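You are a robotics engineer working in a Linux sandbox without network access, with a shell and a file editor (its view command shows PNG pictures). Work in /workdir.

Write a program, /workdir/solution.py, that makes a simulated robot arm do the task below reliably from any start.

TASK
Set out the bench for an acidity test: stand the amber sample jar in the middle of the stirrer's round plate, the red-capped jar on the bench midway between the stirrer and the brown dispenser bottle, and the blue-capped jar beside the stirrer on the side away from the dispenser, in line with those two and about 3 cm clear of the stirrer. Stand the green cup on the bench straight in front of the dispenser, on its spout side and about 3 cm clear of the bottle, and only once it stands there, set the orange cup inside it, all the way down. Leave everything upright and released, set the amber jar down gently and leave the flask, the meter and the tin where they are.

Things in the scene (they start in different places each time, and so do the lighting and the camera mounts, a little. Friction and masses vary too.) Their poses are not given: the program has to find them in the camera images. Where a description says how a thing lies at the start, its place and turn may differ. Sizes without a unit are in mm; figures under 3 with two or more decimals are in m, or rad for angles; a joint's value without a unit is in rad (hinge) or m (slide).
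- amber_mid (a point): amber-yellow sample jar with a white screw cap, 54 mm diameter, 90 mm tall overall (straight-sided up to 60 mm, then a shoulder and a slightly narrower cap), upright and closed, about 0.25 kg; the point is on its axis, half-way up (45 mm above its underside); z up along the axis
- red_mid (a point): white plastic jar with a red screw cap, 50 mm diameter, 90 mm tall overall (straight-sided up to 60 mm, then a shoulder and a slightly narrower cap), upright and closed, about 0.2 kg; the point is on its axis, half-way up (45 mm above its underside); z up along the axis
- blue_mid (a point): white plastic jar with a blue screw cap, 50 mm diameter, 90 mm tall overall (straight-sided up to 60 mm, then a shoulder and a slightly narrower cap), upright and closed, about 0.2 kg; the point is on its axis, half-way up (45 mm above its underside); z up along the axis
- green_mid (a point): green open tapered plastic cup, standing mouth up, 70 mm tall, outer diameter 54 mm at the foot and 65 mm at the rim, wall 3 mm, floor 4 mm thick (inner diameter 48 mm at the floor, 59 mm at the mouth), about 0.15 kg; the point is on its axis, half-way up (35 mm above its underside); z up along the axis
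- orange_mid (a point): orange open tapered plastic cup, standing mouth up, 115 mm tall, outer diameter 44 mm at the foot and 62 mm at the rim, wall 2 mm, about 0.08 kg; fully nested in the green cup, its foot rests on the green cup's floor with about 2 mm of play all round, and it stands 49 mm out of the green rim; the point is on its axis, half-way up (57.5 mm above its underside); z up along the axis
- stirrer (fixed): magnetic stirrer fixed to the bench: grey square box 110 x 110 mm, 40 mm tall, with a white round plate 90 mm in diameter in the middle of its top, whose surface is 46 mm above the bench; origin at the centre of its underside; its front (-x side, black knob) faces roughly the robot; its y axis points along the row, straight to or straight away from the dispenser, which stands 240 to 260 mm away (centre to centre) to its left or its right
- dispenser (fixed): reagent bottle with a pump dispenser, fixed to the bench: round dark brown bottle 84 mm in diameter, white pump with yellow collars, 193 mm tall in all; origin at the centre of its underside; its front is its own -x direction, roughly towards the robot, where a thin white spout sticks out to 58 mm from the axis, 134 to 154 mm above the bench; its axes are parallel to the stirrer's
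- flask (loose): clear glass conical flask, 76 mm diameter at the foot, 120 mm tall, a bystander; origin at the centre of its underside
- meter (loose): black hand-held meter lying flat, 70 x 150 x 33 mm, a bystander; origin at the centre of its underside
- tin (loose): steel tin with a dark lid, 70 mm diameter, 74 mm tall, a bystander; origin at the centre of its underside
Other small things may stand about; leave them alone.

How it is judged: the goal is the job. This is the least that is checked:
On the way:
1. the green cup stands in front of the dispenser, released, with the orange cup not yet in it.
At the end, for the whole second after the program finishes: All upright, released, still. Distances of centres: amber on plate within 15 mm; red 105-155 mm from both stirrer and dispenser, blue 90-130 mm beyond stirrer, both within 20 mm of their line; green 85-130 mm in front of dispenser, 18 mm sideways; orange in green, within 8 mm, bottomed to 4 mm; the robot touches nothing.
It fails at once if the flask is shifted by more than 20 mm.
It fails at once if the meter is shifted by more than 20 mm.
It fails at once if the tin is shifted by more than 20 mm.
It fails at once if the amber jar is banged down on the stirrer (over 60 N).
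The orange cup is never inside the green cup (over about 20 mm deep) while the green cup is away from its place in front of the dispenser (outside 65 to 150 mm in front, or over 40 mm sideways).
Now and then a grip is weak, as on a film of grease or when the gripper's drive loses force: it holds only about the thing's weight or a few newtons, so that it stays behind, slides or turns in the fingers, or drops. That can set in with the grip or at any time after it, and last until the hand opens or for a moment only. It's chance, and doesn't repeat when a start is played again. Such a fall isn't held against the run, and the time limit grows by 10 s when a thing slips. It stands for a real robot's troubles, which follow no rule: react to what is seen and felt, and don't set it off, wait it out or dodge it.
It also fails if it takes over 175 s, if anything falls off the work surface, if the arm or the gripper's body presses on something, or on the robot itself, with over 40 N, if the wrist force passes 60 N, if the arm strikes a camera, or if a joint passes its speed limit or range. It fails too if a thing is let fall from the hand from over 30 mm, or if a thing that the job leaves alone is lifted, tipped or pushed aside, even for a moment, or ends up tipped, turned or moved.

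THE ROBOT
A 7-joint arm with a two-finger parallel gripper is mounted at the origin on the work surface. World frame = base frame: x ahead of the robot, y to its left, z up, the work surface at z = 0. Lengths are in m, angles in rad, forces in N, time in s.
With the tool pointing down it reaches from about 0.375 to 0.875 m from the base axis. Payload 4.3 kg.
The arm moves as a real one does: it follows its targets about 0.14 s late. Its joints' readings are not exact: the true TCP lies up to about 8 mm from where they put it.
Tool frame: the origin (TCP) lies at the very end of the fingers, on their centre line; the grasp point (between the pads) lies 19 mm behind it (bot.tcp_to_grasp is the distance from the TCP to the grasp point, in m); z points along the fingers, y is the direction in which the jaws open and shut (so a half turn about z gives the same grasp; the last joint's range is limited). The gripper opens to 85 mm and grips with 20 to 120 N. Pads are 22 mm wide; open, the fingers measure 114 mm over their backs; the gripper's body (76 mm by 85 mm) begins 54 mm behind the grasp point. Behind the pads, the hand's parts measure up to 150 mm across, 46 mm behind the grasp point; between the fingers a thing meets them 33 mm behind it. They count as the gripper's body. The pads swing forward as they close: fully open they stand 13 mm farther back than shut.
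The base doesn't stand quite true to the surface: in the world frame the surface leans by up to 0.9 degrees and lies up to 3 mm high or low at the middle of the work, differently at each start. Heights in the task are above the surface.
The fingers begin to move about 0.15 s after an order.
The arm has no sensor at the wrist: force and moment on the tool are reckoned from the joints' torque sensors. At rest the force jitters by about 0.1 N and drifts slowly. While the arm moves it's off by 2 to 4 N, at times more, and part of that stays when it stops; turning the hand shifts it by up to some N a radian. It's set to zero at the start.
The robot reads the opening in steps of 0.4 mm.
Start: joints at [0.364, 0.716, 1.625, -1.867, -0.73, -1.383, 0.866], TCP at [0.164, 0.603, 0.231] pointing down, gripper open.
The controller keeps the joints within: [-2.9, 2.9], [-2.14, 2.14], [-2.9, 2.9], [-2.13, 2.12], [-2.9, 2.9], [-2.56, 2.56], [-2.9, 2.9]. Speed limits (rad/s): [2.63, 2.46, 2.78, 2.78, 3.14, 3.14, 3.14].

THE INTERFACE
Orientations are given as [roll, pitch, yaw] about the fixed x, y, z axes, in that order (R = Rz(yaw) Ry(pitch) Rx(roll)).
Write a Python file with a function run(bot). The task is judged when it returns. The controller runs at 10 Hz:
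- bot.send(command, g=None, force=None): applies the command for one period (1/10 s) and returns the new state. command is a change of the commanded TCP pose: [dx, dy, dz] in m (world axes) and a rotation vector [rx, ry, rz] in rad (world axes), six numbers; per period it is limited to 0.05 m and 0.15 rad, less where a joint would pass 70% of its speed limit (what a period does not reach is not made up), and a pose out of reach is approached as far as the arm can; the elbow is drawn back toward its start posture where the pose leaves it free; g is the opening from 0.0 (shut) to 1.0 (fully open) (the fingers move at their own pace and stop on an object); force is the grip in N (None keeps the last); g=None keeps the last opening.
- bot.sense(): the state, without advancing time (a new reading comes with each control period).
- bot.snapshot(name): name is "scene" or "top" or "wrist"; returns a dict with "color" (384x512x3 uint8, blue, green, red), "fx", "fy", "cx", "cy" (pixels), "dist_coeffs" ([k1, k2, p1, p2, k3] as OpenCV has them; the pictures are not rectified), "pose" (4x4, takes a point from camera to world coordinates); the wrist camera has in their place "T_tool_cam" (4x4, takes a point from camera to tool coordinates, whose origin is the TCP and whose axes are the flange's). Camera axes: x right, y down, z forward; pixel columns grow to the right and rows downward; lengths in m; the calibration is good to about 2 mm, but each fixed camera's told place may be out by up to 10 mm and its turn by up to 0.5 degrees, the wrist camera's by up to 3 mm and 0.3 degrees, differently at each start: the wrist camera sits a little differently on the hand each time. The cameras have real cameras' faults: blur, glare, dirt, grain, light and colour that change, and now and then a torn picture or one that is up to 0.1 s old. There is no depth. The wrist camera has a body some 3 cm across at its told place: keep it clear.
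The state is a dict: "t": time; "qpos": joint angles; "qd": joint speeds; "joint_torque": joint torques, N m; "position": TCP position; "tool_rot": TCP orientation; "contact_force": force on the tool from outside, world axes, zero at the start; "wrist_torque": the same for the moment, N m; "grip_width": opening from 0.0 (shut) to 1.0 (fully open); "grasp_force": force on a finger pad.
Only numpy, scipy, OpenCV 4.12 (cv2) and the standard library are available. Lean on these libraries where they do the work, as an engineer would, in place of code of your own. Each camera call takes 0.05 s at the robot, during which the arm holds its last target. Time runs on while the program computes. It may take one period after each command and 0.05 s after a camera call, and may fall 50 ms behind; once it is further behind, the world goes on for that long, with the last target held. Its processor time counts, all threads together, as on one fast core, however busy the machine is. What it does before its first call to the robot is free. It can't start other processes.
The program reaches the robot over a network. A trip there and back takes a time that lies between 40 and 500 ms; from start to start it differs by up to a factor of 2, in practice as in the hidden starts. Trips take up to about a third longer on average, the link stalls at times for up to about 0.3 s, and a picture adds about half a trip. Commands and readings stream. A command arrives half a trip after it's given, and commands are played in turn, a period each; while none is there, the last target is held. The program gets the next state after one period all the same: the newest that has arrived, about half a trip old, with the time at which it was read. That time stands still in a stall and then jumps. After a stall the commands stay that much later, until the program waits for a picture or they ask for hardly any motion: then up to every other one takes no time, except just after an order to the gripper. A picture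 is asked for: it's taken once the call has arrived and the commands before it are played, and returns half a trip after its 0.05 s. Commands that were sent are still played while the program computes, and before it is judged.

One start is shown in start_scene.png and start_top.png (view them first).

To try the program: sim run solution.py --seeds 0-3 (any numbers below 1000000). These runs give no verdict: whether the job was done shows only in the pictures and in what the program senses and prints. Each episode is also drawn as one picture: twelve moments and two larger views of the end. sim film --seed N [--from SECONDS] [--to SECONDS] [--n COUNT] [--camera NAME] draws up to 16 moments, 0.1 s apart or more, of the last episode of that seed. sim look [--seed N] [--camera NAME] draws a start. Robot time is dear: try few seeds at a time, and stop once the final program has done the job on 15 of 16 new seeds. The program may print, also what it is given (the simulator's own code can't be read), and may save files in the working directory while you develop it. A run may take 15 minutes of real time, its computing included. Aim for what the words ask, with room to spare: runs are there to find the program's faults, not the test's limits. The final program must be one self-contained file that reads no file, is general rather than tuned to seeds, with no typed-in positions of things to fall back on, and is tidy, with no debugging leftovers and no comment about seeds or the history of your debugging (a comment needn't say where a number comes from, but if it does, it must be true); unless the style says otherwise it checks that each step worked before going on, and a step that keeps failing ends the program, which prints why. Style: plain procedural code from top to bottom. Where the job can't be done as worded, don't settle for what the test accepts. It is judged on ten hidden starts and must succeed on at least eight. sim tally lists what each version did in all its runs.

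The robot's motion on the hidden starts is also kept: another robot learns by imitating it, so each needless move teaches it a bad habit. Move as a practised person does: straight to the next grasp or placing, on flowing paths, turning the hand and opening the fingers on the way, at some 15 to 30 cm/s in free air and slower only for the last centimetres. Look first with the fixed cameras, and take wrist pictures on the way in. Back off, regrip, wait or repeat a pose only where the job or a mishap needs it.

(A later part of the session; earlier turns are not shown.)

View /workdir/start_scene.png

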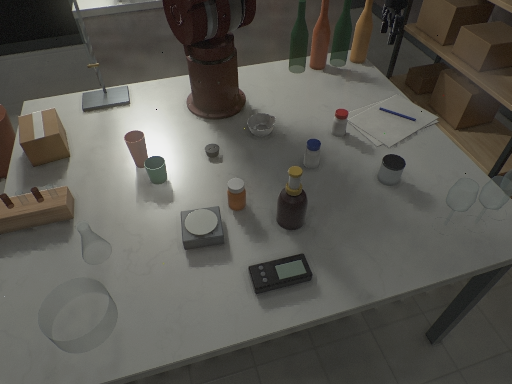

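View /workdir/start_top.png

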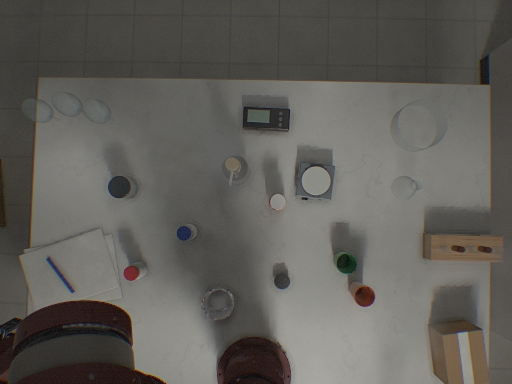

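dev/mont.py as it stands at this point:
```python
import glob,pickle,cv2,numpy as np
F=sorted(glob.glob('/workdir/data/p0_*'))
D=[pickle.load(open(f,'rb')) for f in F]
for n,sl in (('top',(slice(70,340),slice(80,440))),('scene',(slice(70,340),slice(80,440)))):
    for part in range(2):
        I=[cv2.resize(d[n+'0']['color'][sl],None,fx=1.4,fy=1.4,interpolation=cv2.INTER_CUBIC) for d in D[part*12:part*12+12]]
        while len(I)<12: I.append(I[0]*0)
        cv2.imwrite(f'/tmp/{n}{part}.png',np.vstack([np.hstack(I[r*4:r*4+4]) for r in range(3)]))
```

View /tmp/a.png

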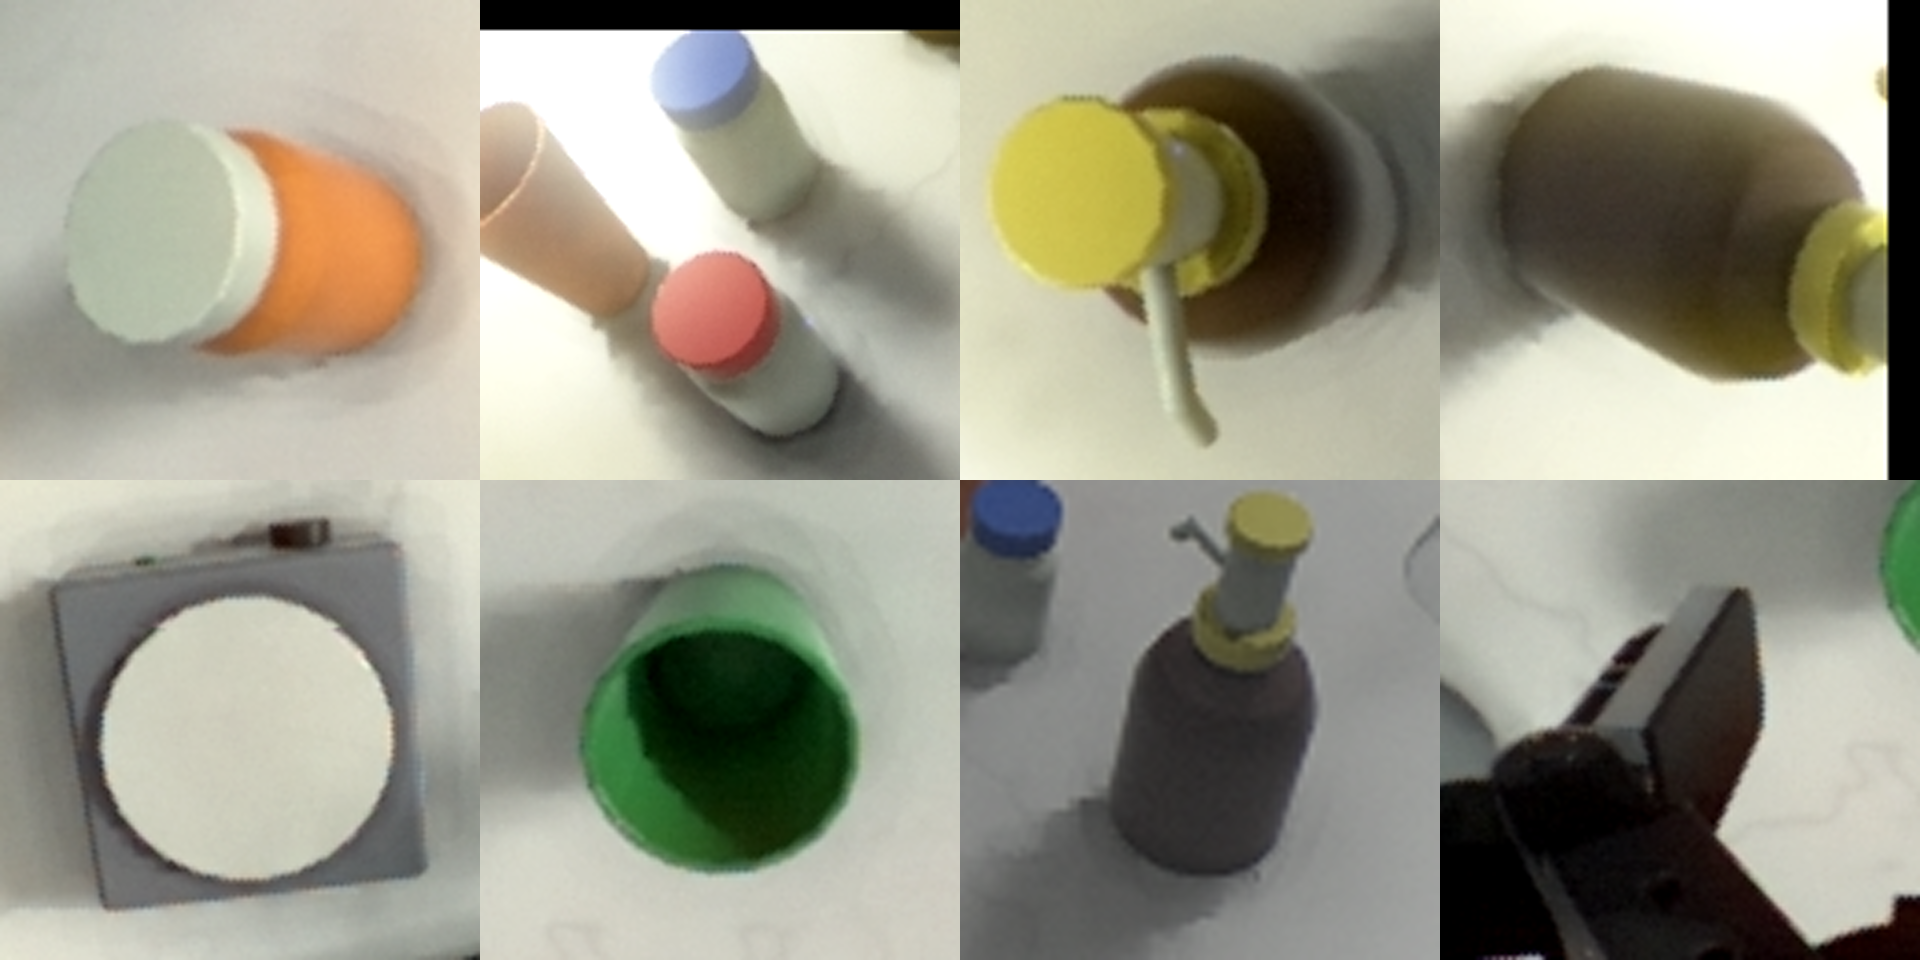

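```bash
cd /workdir; cat > dev/det.py <<'E'
import glob,pickle,cv2,numpy as np,time
from scipy import ndimage
cv2.setNumThreads(1)
CELL=0.004
HUES={'red':(357,13),'orange':(18,13),'amber':(25,14),'yellow':(52,16),'green':(120,38),'blue':(226,22)}
def make_view(shot,pose):
    K=np.array([[shot['fx'],0,shot['cx']],[0,shot['fy'],shot['cy']],[0,0,1]])
    img=cv2.undistort(shot['color'],K,np.asarray(shot['dist_coeffs'])).astype(np.float32)
    px=img[::6,::6].reshape(-1,3); lum=px.mean(1); px=px[lum>=np.median(lum)]
    tint=np.median(px/px.mean(1,keepdims=True),0)
    img=cv2.GaussianBlur(img/tint/np.median(px.mean(1)),(0,0),0.8)
    return {'img':img,'P':K@np.linalg.inv(pose)[:3],'eye':pose[:3,3],'f':{}}
def feature(v,name):
    if name not in v['f']:
        img=v['img']
        if name=='light': f=np.log(img.mean(2)+0.1)
        else:
            if 'hsv' not in v: v['hsv']=cv2.cvtColor(img,cv2.COLOR_BGR2HSV)
            h,s,val=cv2.split(v['hsv']); f=np.clip((s*val/(val+0.1)-0.05)/0.25,0,1)
            if name!='colour':
                h0,sg=HUES[name]; f=f*np.exp(-0.5*(((h-h0+180)%360-180)/sg)**2)
        v['f'][name]=f
    return v['f'][name]
def ring(a,b):
    n=int(b/CELL)+1; r=np.hypot(*np.mgrid[-n:n+1,-n:n+1])*CELL
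    k=np.clip((b-r)/CELL+.5,0,1)*(np.clip((r-a)/CELL+.5,0,1) if a>0 else 1); return (k/k.sum()).astype(np.float32)
def plane(v,name,z,org,shape):
    H=v['P']@np.array([[0,CELL,org[0]],[CELL,0,org[1]],[0,0,z],[0,0,1]])
    return cv2.warpPerspective(feature(v,name),H,shape[::-1],flags=cv2.INTER_LINEAR|cv2.WARP_INVERSE_MAP,borderMode=cv2.BORDER_REPLICATE)
# feature, z, r0, r1, weight
LOOKS={
'red':[('red',.088,0,.021,1),('red',.088,.027,.036,-.8),('colour',.02,0,.02,-.2)],
'blue':[('blue',.088,0,.021,1),('blue',.088,.027,.036,-.8)],
'green':[('green',.07,0,.031,.7),('green',.07,.036,.046,-.4),('green',0,0,.025,.4),('green',0,.03,.04,-.2)],
'orange':[('orange',.115,0,.030,.7),('orange',.115,.034,.044,-.4),('orange',.055,0,.025,.3),('orange',0,0,.02,.2),('orange',0,.026,.036,-.2)],
'amber':[('amber',.003,0,.025,.6),('amber',.003,.031,.04,-.3),('amber',.055,.020,.028,.9),('colour',.09,0,.02,-.8)],
'stirrer':[('light',.046,0,.042,1.6),('light',.043,.047,.056,-1.6),('colour',.046,0,.05,-1)],
'dispenser':[('yellow',.193,0,.018,.8),('yellow',.193,.024,.034,-.4),('light',.08,.026,.040,-.3),('light',.08,.046,.056,.3)],
'tin':[('light',.074,0,.033,-.8),('light',.074,.038,.046,.8),('colour',.074,0,.04,-1)],
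}
def score(v,name,org,shape):
    return sum(w*cv2.filter2D(plane(v,f,z,org,shape),-1,ring(a,b)) for f,z,a,b,w in LOOKS[name])
ORG=np.array([0.25,-0.6]);SH=(150,300)
def detect(top,scene):
    A={n:score(top,n,ORG,SH) for n in LOOKS};B={n:score(scene,n,ORG,SH) for n in LOOKS}
    best=-1
    keys=['red','blue','green','orange','stirrer','dispenser']
    pk={n:np.unravel_index(np.argmax(A[n]+ndimage.maximum_filter(B[n],17)),SH) for n in keys}
    tot=sum(np.pad(B[n],9)[i:i+19,j:j+19] for n,(i,j) in pk.items())
    sh=np.array(np.unravel_index(tot.argmax(),tot.shape))-9
    out={}
    for n in LOOKS:
        b=np.roll(ndimage.maximum_filter(B[n],3),-sh,(0,1)); S=A[n]+b
        i,j=np.unravel_index(S.argmax(),SH); s=S[i,j]
        S2=S.copy(); S2[max(i-12,0):i+13,max(j-12,0):j+13]=-9
        out[n]=(ORG+CELL*np.array([i,j]),A[n][i,j],b[i,j],S2.max())
    return out,sh
if __name__=='__main__':
    D=[pickle.load(open(f,'rb')) for f in sorted(glob.glob('/workdir/data/p0_*'))]
    I=[];ALL=[]
    for k,d in enumerate(D):
        t=time.process_time()
        top=make_view(d['top0'],d['top0']['pose']);sc=make_view(d['scene0'],d['scene0']['pose'])
        o,sh=detect(top,sc); ALL.append(o)
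        print(k,sh,round(time.process_time()-t,2),' '.join(f'{n[:3]} {a:.2f}+{b:.2f}/{c:.2f}' for n,(p,a,b,c) in o.items()))
        im=np.clip(top['img']*170,0,255).astype(np.uint8)
        for n,(p,*_) in o.items():
            u=top['P']@np.r_[p,LOOKS[n][0][1],1];u=(u[:2]/u[2]).round().astype(int)
            cv2.putText(im,n[:3],tuple(u+[8,-8]),0,.4,(255,0,255));cv2.circle(im,tuple(u),1,(255,255,0),-1)
        I.append(im[70:340,60:460])
    cv2.imwrite('/tmp/a.png',np.vstack([np.hstack(I[r*5:r*5+5]) for r in range(4)]))
    for n in LOOKS:
        P=np.array([o[n][0] for o in ALL]);r=np.hypot(*P.T);print(n,P.min(0),P.max(0),r.min(),r.max())
    print(np.round([np.degrees(np.arctan(np.divide(*(o['stirrer'][0]-o['dispenser'][0])))) for o in ALL]))
    print(np.round([min(np.linalg.norm(o[a][0]-o[b][0]) for a in list(o)[:5] for b in o if a!=b) for o in ALL],3))
E
python3 dev/det.py
```

View /tmp/a.png

```text
0 [ 4 -4] 1.17 red 0.73+0.87/0.22 blu 0.95+0.88/0.35 gre 0.60+0.80/0.38 ora 0.92+0.93/0.79 amb 0.67+1.02/1.21 sti 0.72+0.67/0.62 dis 0.75+0.88/0.62 tin 0.25+0.43/0.44
1 [-5  0] 0.7 red 0.77+0.89/0.43 blu 0.97+0.84/0.47 gre 0.62+0.18/0.15 ora 0.94+0.59/0.98 amb 0.45+0.86/1.01 sti 0.40+0.58/0.61 dis 0.85+0.86/0.63 tin 0.18+0.53/0.35
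2 [0 0] 0.7 red 0.79+0.61/0.50 blu 0.93+0.83/0.41 gre 0.82+0.33/0.25 ora 0.88+0.73/0.68 amb 0.47+1.02/1.14 sti 0.63+0.44/0.69 dis 0.87+0.56/0.64 tin 0.22+0.45/0.38
3 [2 1] 0.7 red 0.62+0.59/0.21 blu 0.89+0.63/0.27 gre 0.39+0.36/0.26 ora 0.76+0.83/0.86 amb 0.34+0.93/1.17 sti 0.64+0.50/0.64 dis 0.76+0.79/0.67 tin 0.27+0.11/0.32
4 [-1 -1] 0.67 red 0.73+0.87/0.33 blu 0.87+0.89/0.46 gre 0.26+0.33/0.29 ora 0.69+0.93/0.95 amb 0.43+0.95/1.12 sti 0.54+0.49/0.82 dis 0.73+0.81/0.69 tin 0.21+0.56/0.29
5 [ 0 -2] 0.69 red 0.76+0.70/0.28 blu 0.97+0.85/0.36 gre 0.76+0.79/0.35 ora 0.89+0.87/0.68 amb 0.46+0.89/1.00 sti 0.81+0.72/0.77 dis 0.78+0.71/0.65 tin 0.21+0.43/0.34
6 [0 2] 0.68 red 0.82+0.80/0.30 blu 0.97+0.63/0.51 gre 0.95+0.38/0.19 ora 0.89+0.64/0.83 amb 0.53+0.99/1.16 sti 0.67+0.45/0.81 dis 0.82+0.88/0.65 tin 0.36+0.21/0.45
7 [1 1] 0.64 red 0.77+0.89/0.16 blu 0.97+0.86/0.39 gre 0.81+0.66/0.29 ora 0.92+0.98/0.81 amb 0.20+0.98/1.07 sti 0.65+0.59/0.75 dis 0.92+0.91/0.63 tin 0.21+0.56/0.41
8 [5 0] 0.75 red 0.74+0.85/0.17 blu 0.94+0.50/0.39 gre 0.86+0.77/0.36 ora 0.91+0.93/1.00 amb 0.54+1.02/1.09 sti 0.71+0.60/0.62 dis 0.89+0.90/0.71 tin 0.37+0.25/0.36
9 [-3  0] 0.71 red 0.77+0.84/0.35 blu 0.96+0.76/0.45 gre 0.85+0.81/0.34 ora 0.82+0.95/0.94 amb 0.56+0.99/1.33 sti 0.63+0.53/0.71 dis 0.78+0.75/0.70 tin 0.19+0.43/0.42
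10 [1 2] 0.75 red 0.75+0.18/0.24 blu 0.96+0.90/0.42 gre 0.80+0.37/0.18 ora 0.88+0.79/0.91 amb 0.41+1.05/1.02 sti 0.75+0.74/0.81 dis 0.84+0.82/0.68 tin 0.29+0.39/0.38
11 [ 3 -2] 0.73 red 0.66+0.87/0.32 blu 0.94+0.91/0.40 gre 0.25+0.76/0.38 ora 0.58+0.89/0.81 amb 0.41+0.96/1.11 sti 0.51+0.47/0.77 dis 0.70+0.81/0.63 tin 0.21+0.50/0.31
12 [ 3 -2] 0.71 red 0.71+0.92/0.22 blu 0.92+0.63/0.36 gre 0.79+0.36/0.18 ora 0.95+0.99/0.84 amb 0.72+0.98/1.27 sti 0.68+0.57/0.90 dis 0.90+0.73/0.48 tin 0.38+0.10/0.43
13 [-2 -1] 0.68 red 0.82+0.84/0.18 blu 0.96+0.89/0.43 gre 0.37+0.53/0.32 ora 0.84+0.99/0.87 amb 0.41+0.94/1.06 sti 0.51+0.42/0.71 dis 0.85+0.48/0.53 tin 0.22+0.36/0.38
14 [ 1 -1] 0.69 red 0.76+0.84/0.33 blu 0.97+0.54/0.40 gre 0.81+0.78/0.37 ora 0.91+0.97/0.71 amb 0.26+0.77/0.90 sti 0.67+0.56/0.60 dis 0.78+0.80/0.56 tin 0.27+0.42/0.35
15 [ 2 -1] 0.6 red 0.75+0.89/0.37 blu 0.95+0.89/0.46 gre 0.75+0.66/0.26 ora 0.83+0.73/0.78 amb 0.40+0.88/1.00 sti 0.66+0.44/0.58 dis 0.88+0.88/0.59 tin 0.42+0.15/0.39
16 [4 4] 0.7 red 0.72+0.84/0.16 blu 0.94+0.87/0.34 gre 0.57+0.01/0.15 ora 0.91+0.68/0.56 amb -0.00+0.77/0.76 sti 0.65+0.48/0.53 dis 0.80+0.30/0.33 tin 0.41+0.12/0.34
17 [ 4 -2] 0.64 red 0.81+0.76/0.29 blu 0.98+0.90/0.49 gre 0.07+0.68/0.34 ora 0.89+0.83/0.65 amb 0.51+0.92/1.07 sti 0.66+0.55/0.72 dis 0.88+0.88/0.63 tin 0.18+0.23/0.34
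18 [3 0] 0.61 red 0.71+0.87/0.30 blu 0.95+0.90/0.39 gre 0.90+0.18/0.16 ora 0.92+0.73/0.75 amb 0.63+0.75/0.91 sti 0.75+0.54/0.81 dis 0.84+0.62/0.45 tin 0.39+0.34/0.42
19 [-3 -2] 0.66 red 0.80+0.89/0.24 blu 0.97+0.66/0.47 gre 0.51+0.69/0.30 ora 0.89+0.93/0.83 amb 0.50+1.02/1.17 sti 0.66+0.61/0.63 dis 0.83+0.82/0.63 tin 0.31+0.52/0.40
red [ 0.294 -0.404] [0.498 0.36 ] 0.42996278908761393 0.6381629885852046
blue [ 0.35  -0.412] [0.53  0.384] 0.42423106911210545 0.6713002308952382
green [ 0.294 -0.384] [0.542 0.368] 0.42579337712087534 0.6289069883536038
orange [ 0.29  -0.384] [0.43  0.396] 0.4259624396587098 0.5559316504751282
amber [ 0.282 -0.564] [0.558 0.416] 0.39739652741311166 0.6996370487617133
stirrer [ 0.522 -0.212] [0.694 0.192] 0.5448118941432906 0.7053651536615626
dispenser [ 0.502 -0.216] [0.67  0.236] 0.5096547851242054 0.6990422018733919
tin [ 0.554 -0.448] [0.778 0.456] 0.6907763748131518 0.778
[-7.  8.  5. -2.  6.  4.  3.  2. -4. -4.  5.  8.  5.  4. -7.  6.  2.  3.
  5.  6.]
[0.092 0.174 0.109 0.094 0.089 0.107 0.081 0.086 0.116 0.17  0.082 0.122
 0.093 0.115 0.164 0.166 0.08  0.088 0.095 0.082]
```

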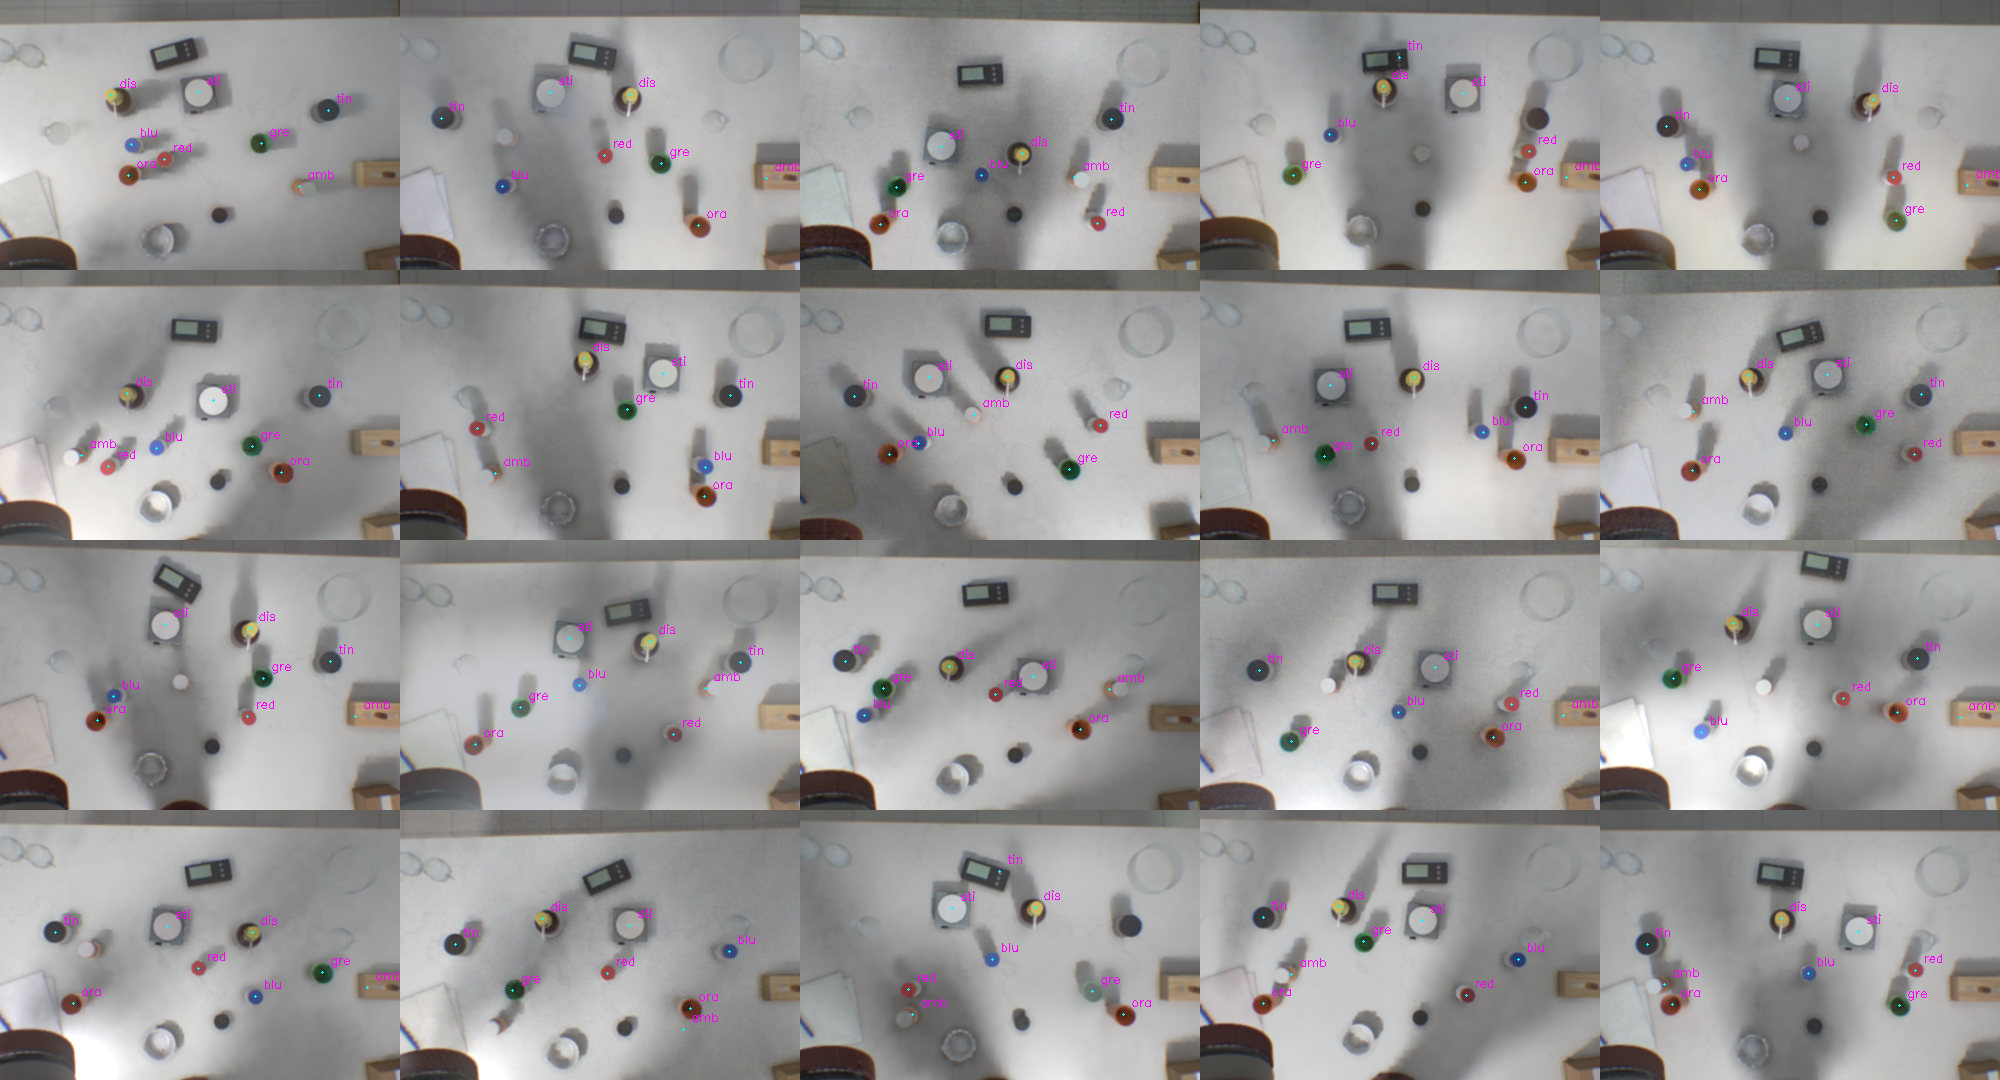

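```bash
cd /workdir; cat > dev/ik.py <<'E'
import numpy as np,pickle
from scipy.spatial.transform import Rotation as Ro
from scipy.optimize import least_squares
np.set_printoptions(precision=2,suppress=True,linewidth=150)
SG=[1,1,1,-1,1,-1,1]
OFF=np.array([[0,0,.3646],[0,.1104,0],[0,0,.4922],[0,-.09,0],[0,0,.3912],[0,-.0692,0],[0,0,.3728]])
LO=np.array([-2.9,-2.14,-2.9,-2.12,-2.9,-2.56,-2.9]);HI=-LO
Q0=np.array([0.364, 0.716, 1.625, -1.867, -0.73, -1.383, 0.866])
def fk(q):
    R=np.eye(3);p=np.zeros(3);ax=[];ps=[]
    for i in range(7):
        a=np.array([0,0,1.]) if i%2==0 else np.array([0,1.,0])
        ax.append(R@a*SG[i]);ps.append(p.copy());R=R@Ro.from_rotvec(a*SG[i]*q[i]).as_matrix()
        p=p+R@([[0,.1104,.3646],[0,0,0],[0,-.09,.4922],[0,0,0],[0,-.0692,.3912],[0,0,0],[0,0,.3728]][i])
    J=np.array([np.r_[np.cross(a,p-o),a] for a,o in zip(ax,ps)]).T
    return p,R@np.diag([-1,-1,1]),J,ps
def rot(y,t): return Ro.from_euler('ZYX',[y,t,np.pi]).as_matrix()
if __name__=='__main__':
  print(fk(Q0)[0])
  for z in (0.04,0.1,0.2):
    row=[]
    for q3 in (1.6,1.2,.8,.4,0,-.4,-.8,-1.2,-1.6):
        def res(x):
            q=np.array([0,x[0],q3,-2.12,x[1],x[2],0]);p,R,_,_=fk(q);return np.r_[p[2]-z,R[:2,2]]
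        x=least_squares(res,[.5,-.3*q3,-.8]).x;q=np.array([0,x[0],q3,-2.12,x[1],x[2],0]);p,R,_,_=fk(q)
        row.append((round(np.hypot(*p[:2]),3),round(np.arctan2(R[1,0],R[0,0])-np.arctan2(p[1],p[0]),2)))
    print(z,[tuple(map(float,r)) for r in row])
E
python3 dev/ik.py
```

```text
[0.16 0.6  0.23]
0.04 [(0.598, 1.15), (0.581, 1.01), (0.549, 0.81), (0.503, 0.53), (0.441, 0.11), (0.37, -0.48), (0.321, -1.01), (0.302, -1.32), (0.304, -1.46)]
0.1 [(0.587, 1.09), (0.566, 0.88), (0.53, 0.65), (0.484, 0.4), (0.43, 0.11), (0.372, -0.25), (0.32, -0.71), (0.292, -1.14), (0.292, -1.44)]
0.2 [(0.546, 0.86), (0.518, 0.59), (0.481, 0.4), (0.438, 0.25), (0.392, 0.12), (0.346, 0.0), (0.303, -0.18), (0.264, -0.61), (0.247, -1.24)]
```

```bash
cd /workdir; cat > dev/det.py <<'E'
import glob,pickle,cv2,numpy as np,time,functools
from scipy import ndimage
cv2.setNumThreads(1)
HUES={'red':(357,13),'orange':(18,13),'amber':(25,14),'yellow':(52,16),'green':(125,45),'blue':(226,22),'colour':(0,1e4)}
def make_view(shot,pose):
    K=np.array([[shot['fx'],0,shot['cx']],[0,shot['fy'],shot['cy']],[0,0,1]])
    img=cv2.undistort(shot['color'],K,np.asarray(shot['dist_coeffs'])).astype(np.float32)
    px=img[::6,::6].reshape(-1,3); lum=px.mean(1); px=px[lum>=np.median(lum)]
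    white=np.median(px/px.mean(1,keepdims=True),0)*np.median(px.mean(1))
    img=cv2.GaussianBlur(cv2.transform(img,np.diag(1/white)),(0,0),0.8)
    h,s,val=cv2.split(cv2.cvtColor(img,cv2.COLOR_BGR2HSV))
    sat=np.clip((s*val/(val+0.1)-0.04)/0.2,0,1); h=(h/2).astype(np.uint8)
    f={n:sat*cv2.LUT(h,np.exp(-0.5*(((np.arange(256)*2+1-h0+180)%360-180)/sg)**2).astype(np.float32)) for n,(h0,sg) in HUES.items()}
    f['light']=cv2.log(cv2.cvtColor(img,cv2.COLOR_BGR2GRAY)+0.1)
    return {'img':img,'P':K@np.linalg.inv(pose)[:3],'eye':pose[:3,3],**f}
@functools.cache
def ring(a,b,CELL):
    n=int(b/CELL)+1; X,Y=np.mgrid[-n:n+1,-n:n+1];r=np.hypot(X,Y)*CELL
    k=np.clip((b-r)/CELL+.5,0,1)*(np.clip((r-a)/CELL+.5,0,1) if a>0 else 1); k=(k/k.sum()); th=2*np.arctan2(Y,X)
    return [m.astype(np.float32) for m in (k,k*np.cos(th),k*np.sin(th))]
def plane(v,name,z,org,shape,CELL):
    H=v['P']@np.array([[0,CELL,org[0]],[CELL,0,org[1]],[0,0,z],[0,0,1]])
    return cv2.warpPerspective(v[name],H,shape[::-1],flags=cv2.INTER_LINEAR|cv2.WARP_INVERSE_MAP,borderMode=cv2.BORDER_REPLICATE)
LOOKS={
'dispenser':[('yellow',.193,0,.018,.8),('yellow',.193,.024,.034,-.4),('light',.08,.026,.040,-.3),('light',.08,.046,.056,.3),('edge',.193,.017,.023,.3)],
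'stirrer':[('light',.046,0,.042,1.),('light',.043,.047,.056,-1.),('colour',.046,0,.05,-1),('edge',.046,.042,.048,.6)],
'blue':[('blue',.088,0,.021,1),('blue',.088,.027,.036,-.8)],
'green':[('green',.07,0,.031,.7),('green',.07,.036,.046,-.4),('green',0,0,.025,.4),('green',0,.03,.04,-.2)],
'red':[('red',.088,0,.021,1),('red',.088,.027,.036,-.8),('colour',.02,0,.02,-.2)],
'orange':[('orange',.115,0,.030,.7),('orange',.115,.034,.044,-.4),('orange',.055,0,.025,.3),('orange',0,0,.02,.2),('orange',0,.026,.036,-.2)],
'amber':[('amber',.003,0,.025,.5),('amber',.03,.036,.05,-.8),('amber',.055,.020,.028,.6),('colour',.09,0,.02,-.6),('edge',.09,.021,.027,.6)],
'tin':[('light',.074,0,.033,-.3),('light',.074,.038,.046,.3),('colour',.074,0,.04,-1),('edge',.074,.032,.038,.8)],
'flask':[('edge',.004,.034,.041,1),('edge',.12,.012,.018,.4),('colour',.0,0,.04,-1)],
}
def score(v,name,org,shape,CELL=.004):
    S=0
    for f,z,a,b,w in LOOKS[name]:
        k,kc,ks=ring(a,b,CELL)
        if f=='edge':
            m=plane(v,'light',z,org,shape,CELL); gx=cv2.Sobel(m,-1,0,1);gy=cv2.Sobel(m,-1,1,0);g=gx*gx+gy*gy+0.08**2
            S=S+w*(cv2.filter2D((gx*gx-gy*gy)/g,-1,kc)+cv2.filter2D(2*gx*gy/g,-1,ks))
        else: S=S+w*cv2.filter2D(plane(v,f,z,org,shape,CELL),-1,k)
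    return S
ORG=np.array([0.2,-0.6]);SH=(160,300);CELL=.004
X,Y=ORG[:,None,None]+CELL*np.mgrid[:SH[0],:SH[1]]
def detect(top,scene):
    A={n:score(top,n,ORG,SH) for n in LOOKS};B={n:score(scene,n,ORG,SH) for n in LOOKS}
    keys=['red','blue','green','orange','stirrer','dispenser']
    pk={n:np.unravel_index(np.argmax(A[n]+ndimage.maximum_filter(B[n],17)),SH) for n in keys}
    tot=sum(np.pad(B[n],9)[i:i+19,j:j+19] for n,(i,j) in pk.items())
    sh=np.array(np.unravel_index(tot.argmax(),tot.shape))-9
    out={};free=np.hypot(X,Y)>0.36
    for n in LOOKS:
        b=np.roll(ndimage.maximum_filter(B[n],3),-sh,(0,1)); S=np.where(free,A[n]+b,-9)
        i,j=np.unravel_index(S.argmax(),SH); s=S[i,j]
        free&=np.hypot(X-X[i,j],Y-Y[i,j])>0.06
        out[n]=(ORG+CELL*np.array([i,j]),A[n][i,j],b[i,j],S[free].max())
    return out,sh
if __name__=='__main__':
    D=[pickle.load(open(f,'rb')) for f in sorted(glob.glob('/workdir/data/p0_*'))]
    I=[];ALL=[]
    for k,d in enumerate(D):
        t=time.process_time()
        top=make_view(d['top0'],d['top0']['pose']);sc=make_view(d['scene0'],d['scene0']['pose'])
        o,sh=detect(top,sc); ALL.append(o)
        print(k,sh,round(time.process_time()-t,2),' '.join(f'{n[:3]} {a:.2f}+{b:.2f}/{c:.2f}' for n,(p,a,b,c) in o.items()))
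        im=np.clip(top['img']*170,0,255).astype(np.uint8)
        for n,(p,*_) in o.items():
            u=top['P']@np.r_[p,LOOKS[n][0][1],1];u=(u[:2]/u[2]).round().astype(int)
            cv2.putText(im,n[:3],tuple(u+[8,-8]),0,.4,(255,0,255));cv2.circle(im,tuple(u),1,(255,255,0),-1)
        I.append(im[70:340,60:460])
    cv2.imwrite('/tmp/a.png',np.vstack([np.hstack(I[r*5:r*5+5]) for r in range(4)]))
    for n in LOOKS:
        P=np.array([o[n][0] for o in ALL]);r=np.hypot(*P.T);print(n,P.min(0),P.max(0),r.min(),r.max())
E
python3 dev/det.py
```

View /tmp/a.png

```text
0 [ 4 -4] 2.51 dis 0.81+1.06/0.77 sti 1.03+0.97/0.57 blu 0.97+0.86/0.41 gre 0.73+0.88/0.34 red 0.74+0.84/0.52 ora 0.94+0.93/0.85 amb 0.90+0.76/0.58 tin 0.67+0.81/0.79 fla 0.76+0.73/0.95
1 [-5  0] 1.29 dis 1.02+0.96/0.72 sti 0.80+0.94/0.75 blu 0.97+0.82/0.54 gre 0.79+0.30/0.25 red 0.76+0.88/0.35 ora 0.96+0.75/1.12 amb 0.45+1.04/0.61 tin 0.61+0.84/0.58 fla 0.72+0.68/1.16
2 [-1  1] 0.98 dis 1.12+0.72/0.89 sti 0.93+0.74/0.69 blu 0.96+0.86/0.42 gre 0.88+0.43/0.42 red 0.80+0.59/0.31 ora 0.88+0.78/0.84 amb 0.78+0.87/0.46 tin 0.62+0.85/0.64 fla 0.46+0.56/0.96
3 [2 1] 1.01 dis 0.99+0.88/0.91 sti 0.95+0.78/0.52 blu 0.92+0.74/0.29 gre 0.45+0.42/0.34 red 0.61+0.56/0.21 ora 0.75+0.83/1.09 amb 0.51+0.85/0.57 tin 0.45+0.49/0.62 fla 0.68+0.54/1.14
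4 [-2 -1] 0.84 dis 0.82+0.83/0.94 sti 0.84+0.86/0.81 blu 0.90+0.88/0.53 gre 0.34+0.48/0.37 red 0.72+0.85/0.21 ora 0.70+0.95/1.02 amb 0.53+1.03/0.63 tin 0.54+0.93/0.64 fla 0.67+0.78/1.06
5 [ 1 -2] 0.84 dis 0.96+0.97/0.81 sti 1.11+1.00/0.62 blu 0.97+0.82/0.42 gre 0.92+0.88/0.39 red 0.77+0.75/0.63 ora 0.91+0.88/0.75 amb 0.71+0.68/0.63 tin 0.68+0.78/0.60 fla 0.50+0.42/0.89
6 [-1  2] 0.93 dis 1.03+1.10/0.77 sti 0.97+0.82/0.54 blu 0.96+0.76/0.56 gre 0.98+0.61/0.29 red 0.80+0.77/0.24 ora 0.92+0.69/0.88 amb 0.53+0.79/0.70 tin 0.77+0.68/0.93 fla 0.54+0.56/1.03
7 [1 1] 0.87 dis 1.12+1.08/0.79 sti 0.98+0.92/0.65 blu 0.96+0.83/0.48 gre 0.86+0.81/0.40 red 0.77+0.89/0.58 ora 0.93+0.97/0.91 amb 0.54+0.97/0.55 tin 0.66+0.90/0.66 fla 0.90+0.88/1.25
8 [5 0] 0.82 dis 1.12+1.01/0.76 sti 0.96+0.88/0.70 blu 0.94+0.65/0.46 gre 0.92+0.86/0.45 red 0.74+0.83/0.39 ora 0.92+0.95/1.08 amb 0.64+0.74/0.53 tin 0.69+0.70/0.73 fla 0.49+0.53/1.01
9 [-3  0] 0.82 dis 0.90+0.91/0.87 sti 0.96+0.86/0.71 blu 0.96+0.86/0.52 gre 0.92+0.88/0.37 red 0.78+0.82/0.22 ora 0.85+0.96/1.01 amb 0.80+0.76/0.60 tin 0.65+0.81/0.85 fla 0.48+0.60/1.02
10 [2 1] 0.9 dis 0.98+0.98/0.79 sti 1.05+1.03/0.73 blu 0.98+0.89/0.48 gre 0.93+0.51/0.21 red 0.77+0.26/0.43 ora 0.87+0.78/0.99 amb 0.65+1.21/0.53 tin 0.74+0.84/0.85 fla 0.56+0.49/1.01
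11 [ 2 -2] 0.91 dis 0.89+1.05/0.71 sti 0.88+0.76/0.62 blu 0.94+0.91/0.45 gre 0.38+0.84/0.44 red 0.72+0.86/0.38 ora 0.69+0.90/0.86 amb 0.71+0.95/0.60 tin 0.69+0.84/0.77 fla 0.38+0.73/1.10
12 [ 3 -2] 0.85 dis 1.13+0.98/0.64 sti 1.00+0.85/0.85 blu 0.94+0.75/0.37 gre 0.84+0.54/0.29 red 0.72+0.91/0.43 ora 0.95+0.99/0.93 amb 1.02+0.84/0.61 tin 0.75+0.55/0.74 fla 0.59+0.47/0.96
13 [-1 -1] 0.73 dis 1.06+0.74/0.75 sti 0.86+0.80/0.60 blu 0.96+0.88/0.49 gre 0.53+0.64/0.40 red 0.81+0.81/0.18 ora 0.85+0.98/0.96 amb 0.62+0.89/0.60 tin 0.63+0.83/0.67 fla 0.44+0.46/0.89
14 [ 1 -1] 0.89 dis 0.90+0.96/0.72 sti 1.01+0.87/0.67 blu 0.96+0.71/0.47 gre 0.86+0.83/0.44 red 0.77+0.82/0.59 ora 0.92+0.96/0.77 amb 0.47+0.66/0.52 tin 0.77+0.83/0.82 fla 0.29+0.79/1.01
15 [ 2 -1] 0.9 dis 1.06+1.02/0.73 sti 0.97+0.79/0.55 blu 0.96+0.86/0.53 gre 0.84+0.82/0.35 red 0.75+0.87/0.54 ora 0.86+0.76/0.88 amb 0.77+0.96/0.60 tin 0.78+0.65/0.92 fla 0.43+0.60/0.97
16 [3 4] 0.88 dis 0.93+0.52/0.59 sti 1.00+0.86/0.47 blu 0.94+0.83/0.36 gre 0.71+0.03/0.22 red 0.73+0.83/0.25 ora 0.92+0.83/0.62 amb 0.49+0.48/0.69 tin 0.72+0.66/0.75 fla 0.52+0.67/1.00
17 [ 4 -2] 0.87 dis 1.10+0.98/0.79 sti 0.98+0.91/0.68 blu 0.98+0.87/0.55 gre 0.14+0.80/0.43 red 0.81+0.75/0.47 ora 0.93+0.83/0.74 amb 0.90+0.89/0.47 tin 0.65+0.43/0.92 fla 0.55+0.59/1.08
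18 [3 1] 0.96 dis 0.93+0.93/0.61 sti 1.04+0.81/0.62 blu 0.97+0.88/0.40 gre 0.96+0.30/0.26 red 0.70+0.85/0.41 ora 0.95+0.78/0.99 amb 0.82+0.97/0.62 tin 0.75+0.84/0.82 fla 0.58+0.80/1.22
19 [-3 -2] 0.91 dis 1.06+1.02/0.72 sti 0.98+0.91/0.58 blu 0.97+0.81/0.53 gre 0.64+0.78/0.40 red 0.79+0.87/0.24 ora 0.90+0.93/0.93 amb 0.68+0.67/0.56 tin 0.69+0.89/0.84 fla 0.65+0.61/1.19
dispenser [ 0.5   -0.212] [0.668 0.232] 0.5076849416715056 0.699588450447833
stirrer [ 0.524 -0.212] [0.696 0.192] 0.5467284517930268 0.7072764664542431
blue [ 0.352 -0.412] [0.528 0.384] 0.42241212103821074 0.6697223305221351
green [ 0.292 -0.384] [0.54  0.372] 0.4244148913504332 0.6296411676502737
red [ 0.296 -0.404] [0.5  0.36] 0.4316480047446067 0.6366160538346484
orange [ 0.288 -0.384] [0.432 0.392] 0.4246033443108992 0.5573795834079321
amber [ 0.304 -0.388] [0.556 0.42 ] 0.41876007450567687 0.6475801108743228
tin [ 0.556 -0.444] [0.62  0.456] 0.689138592737339 0.7664150311678394
flask [ 0.456 -0.46 ] [0.816 0.456] 0.5289234349128425 0.8176551840476523
```

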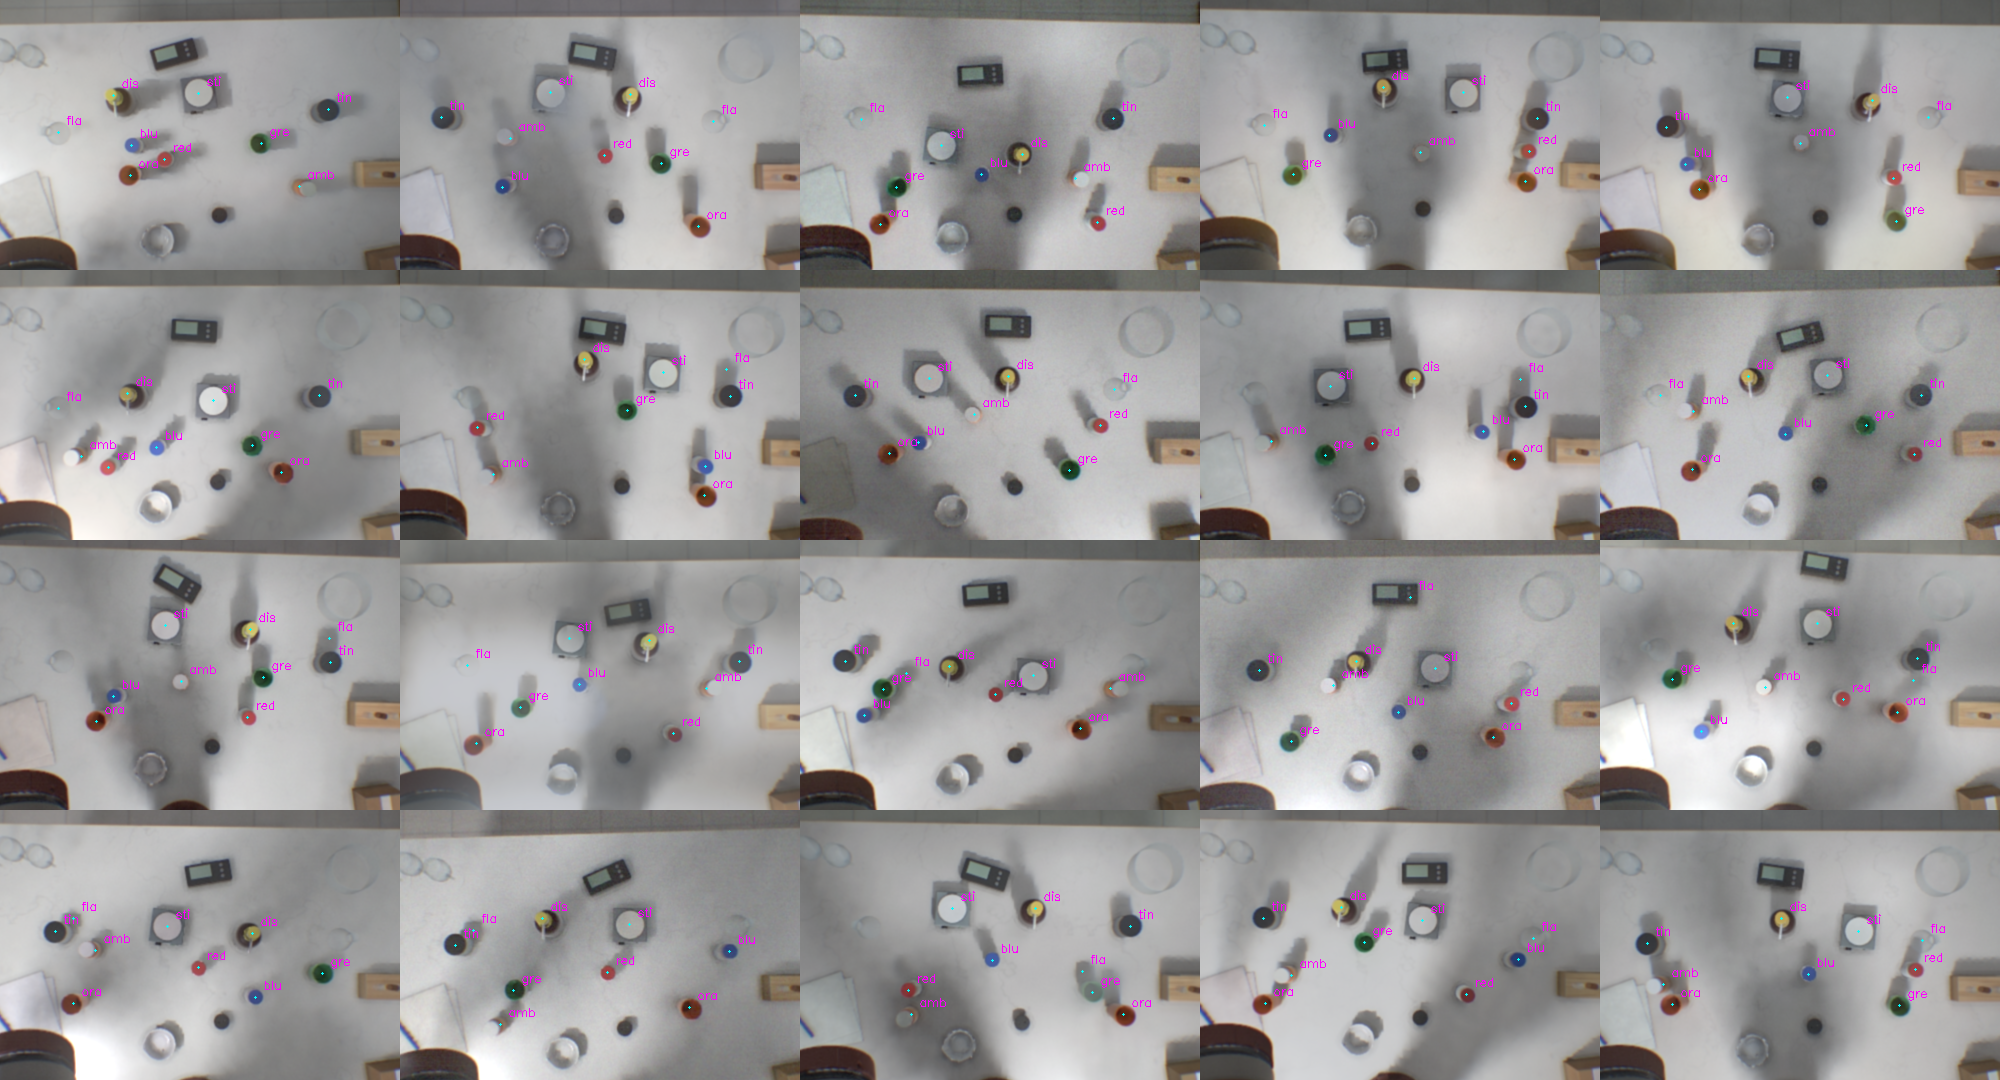

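```bash
cd /workdir; cat > dev/fl.py <<'E'
import sys;sys.path.insert(0,'dev')
from det import *
import itertools
D=[pickle.load(open(f,'rb')) for f in sorted(glob.glob('/workdir/data/p0_*'))]
# hand-read flask pixels in the top crop
T=[(58,132),(312,121),(61,119),(64,124),(343,117),(58,137),(68,126),(314,120),(58,118),(60,124),(62,120),(67,125),(340,125),(323,132),(55,113),(340,128),(335,117),(68,116),(333,128),(322,130)]
M=[]
for d,t in zip(D,T):
    V=[make_view(d[n+'0'],d[n+'0']['pose']) for n in('top','scene')]
    o,sh=detect(*V)
    free=np.hypot(X,Y)>.36
    for n,(p,*_) in o.items():
        if n!='flask': free&=np.hypot(X-p[0],Y-p[1])>.07
    H=V[0]['P'][:,[0,1,3]];g=np.linalg.solve(H,[t[0]+60,t[1]+70,1]);g=g[:2]/g[2]
    m={}
    for k,v in enumerate(V):
        L=v['light'];gx=cv2.Sobel(L,-1,1,0);gy=cv2.Sobel(L,-1,0,1);v['bold']=np.clip(cv2.magnitude(gx,gy)-.35,0,1)
        for g0 in(.04,.08):
          for z,a,b in((.004,.034,.041),(.12,.012,.018),(.05,.022,.032)):
            k_,kc,ks=ring(a,b,CELL);mm=plane(v,'light',z,ORG,SH,CELL);gx=cv2.Sobel(mm,-1,0,1);gy=cv2.Sobel(mm,-1,1,0);G=gx*gx+gy*gy+g0**2
            m[k,g0,z]=cv2.filter2D((gx*gx-gy*gy)/G,-1,kc)+cv2.filter2D(2*gx*gy/G,-1,ks)
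        m[k,'bold']=cv2.filter2D(plane(v,'bold',0.02,ORG,SH,CELL),-1,ring(0,.045,CELL)[0])
    M.append((m,sh,free,g))
for g0,w1,w2,wb in itertools.product((.04,.08),(0,.4,.8),(0,.5),(0,2,5,10)):
    mg=[]
    for m,sh,free,g in M:
        s=[m[k,g0,.004]+w1*m[k,g0,.12]+w2*m[k,g0,.05]-wb*m[k,'bold'] for k in(0,1)]
        S=s[0]+np.roll(ndimage.maximum_filter(s[1],3),-sh,(0,1));near=np.hypot(X-g[0],Y-g[1])<.03
        mg.append(S[near].max()-S[free&~near].max())
    print(g0,w1,w2,wb,np.sum(np.array(mg)>0),np.sort(mg)[:6].round(2),np.argsort(mg)[:4])
E
python3 dev/fl.py
```

```text
0.04 0 0 0 9 [-0.93 -0.64 -0.6  -0.29 -0.27 -0.26] [ 4 14 12 13]
0.04 0 0 2 12 [-0.94 -0.47 -0.45 -0.16 -0.15 -0.06] [ 4 14 12  8]
0.04 0 0 5 13 [-0.94 -0.39 -0.34 -0.07 -0.07 -0.03] [ 4 14 12 13]
0.04 0 0 10 16 [-0.92 -0.34 -0.3  -0.13  0.01  0.06] [ 4 12 14 13]
0.04 0 0.5 0 2 [-1.22 -0.77 -0.57 -0.48 -0.32 -0.3 ] [ 4 12 17 14]
0.04 0 0.5 2 12 [-1.18 -0.58 -0.46 -0.32 -0.19 -0.12] [ 4 12 17 14]
0.04 0 0.5 5 14 [-1.13 -0.35 -0.31 -0.29 -0.15 -0.08] [ 4 12 17 14]
0.04 0 0.5 10 15 [-1.05 -0.32 -0.24 -0.22 -0.1   0.07] [ 4 12 14 13]
0.04 0.4 0 0 10 [-1.33 -0.56 -0.31 -0.27 -0.2  -0.1 ] [ 4 12 14  8]
0.04 0.4 0 2 14 [-1.3  -0.37 -0.18 -0.06 -0.06 -0.02] [ 4 12  8 17]
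0.04 0.4 0 5 17 [-1.25 -0.35 -0.1   0.03  0.04  0.05] [ 4 12  8  6]
0.04 0.4 0 10 17 [-1.17 -0.35 -0.    0.03  0.1   0.13] [ 4 12 13  8]
0.04 0.4 0.5 0 7 [-1.45 -0.8  -0.42 -0.27 -0.25 -0.24] [ 4 12 17 15]
0.04 0.4 0.5 2 14 [-1.42 -0.55 -0.3  -0.08 -0.05 -0.03] [ 4 12 17  8]
0.04 0.4 0.5 5 16 [-1.37 -0.4  -0.19 -0.1   0.01  0.08] [ 4 12 17 13]
0.04 0.4 0.5 10 16 [-1.28 -0.36 -0.18 -0.02  0.12  0.14] [ 4 12 13 17]
0.04 0.8 0 0 11 [-1.58 -0.69 -0.32 -0.16 -0.12 -0.05] [ 4 12  8 17]
0.04 0.8 0 2 17 [-1.54 -0.6  -0.11  0.03  0.04  0.08] [ 4 12  8 15]
0.04 0.8 0 5 17 [-1.49 -0.57 -0.03  0.01  0.07  0.08] [ 4 12  8  6]
0.04 0.8 0 10 16 [-1.41 -0.54 -0.04 -0.01  0.08  0.08] [ 4 12  6  8]
0.04 0.8 0.5 0 9 [-1.69 -0.95 -0.39 -0.36 -0.33 -0.26] [ 4 12 15 17]
0.04 0.8 0.5 2 16 [-1.66 -0.67 -0.06 -0.03  0.03  0.03] [ 4 12 15 17]
0.04 0.8 0.5 5 17 [-1.61 -0.63 -0.02  0.    0.07  0.09] [ 4 12 13 15]
0.04 0.8 0.5 10 17 [-1.52 -0.59 -0.1   0.05  0.07  0.08] [ 4 12 13  5]
0.08 0 0 0 3 [-0.86 -0.72 -0.58 -0.46 -0.42 -0.37] [ 4 14 12  8]
0.08 0 0 2 7 [-0.86 -0.55 -0.43 -0.29 -0.26 -0.22] [ 4 14 12 17]
0.08 0 0 5 10 [-0.87 -0.44 -0.26 -0.17 -0.15 -0.14] [ 4 14 12  8]
0.08 0 0 10 12 [-0.85 -0.35 -0.26 -0.2  -0.03 -0.03] [ 4 14 12 13]
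0.08 0 0.5 0 2 [-1.15 -0.78 -0.65 -0.58 -0.5  -0.39] [ 4 12 17 14]
0.08 0 0.5 2 8 [-1.15 -0.57 -0.52 -0.41 -0.24 -0.17] [ 4 12 17 14]
0.08 0 0.5 5 11 [-1.11 -0.35 -0.33 -0.29 -0.15 -0.13] [ 4 17 12 14]
0.08 0 0.5 10 14 [-1.02 -0.27 -0.22 -0.21 -0.14 -0.04] [ 4 14 12 13]
0.08 0.4 0 0 6 [-1.15 -0.55 -0.44 -0.41 -0.4  -0.27] [ 4 12  8 14]
0.08 0.4 0 2 12 [-1.16 -0.3  -0.25 -0.19 -0.17 -0.1 ] [ 4 12  8 17]
0.08 0.4 0 5 12 [-1.11 -0.24 -0.17 -0.07 -0.07 -0.03] [ 4 12  8 17]
0.08 0.4 0 10 16 [-1.03 -0.22 -0.07 -0.05  0.04  0.05] [ 4 12 13  8]
0.08 0.4 0.5 0 4 [-1.37 -0.79 -0.58 -0.4  -0.38 -0.37] [ 4 12 17 15]
0.08 0.4 0.5 2 11 [-1.33 -0.54 -0.34 -0.13 -0.12 -0.07] [ 4 12 17 16]
0.08 0.4 0.5 5 15 [-1.28 -0.28 -0.21 -0.09 -0.03  0.03] [ 4 12 17 13]
0.08 0.4 0.5 10 16 [-1.2  -0.26 -0.17 -0.03  0.07  0.1 ] [ 4 12 13 17]
0.08 0.8 0 0 6 [-1.37 -0.68 -0.47 -0.45 -0.3  -0.29] [ 4 12  8 17]
0.08 0.8 0 2 14 [-1.34 -0.42 -0.18 -0.07 -0.05 -0.02] [ 4 12  8 16]
0.08 0.8 0 5 16 [-1.29 -0.4  -0.1  -0.03  0.    0.05] [ 4 12  8 17]
0.08 0.8 0 10 17 [-1.21 -0.37 -0.04  0.    0.01  0.02] [ 4 12 17  5]
0.08 0.8 0.5 0 4 [-1.54 -0.93 -0.62 -0.52 -0.46 -0.46] [ 4 12 17 15]
0.08 0.8 0.5 2 15 [-1.51 -0.65 -0.16 -0.13 -0.01  0.01] [ 4 12 17 16]
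0.08 0.8 0.5 5 16 [-1.46 -0.43 -0.05 -0.04  0.06  0.06] [ 4 12 17 13]
0.08 0.8 0.5 10 16 [-1.37 -0.41 -0.12 -0.01  0.01  0.08] [ 4 12 13 17]
```

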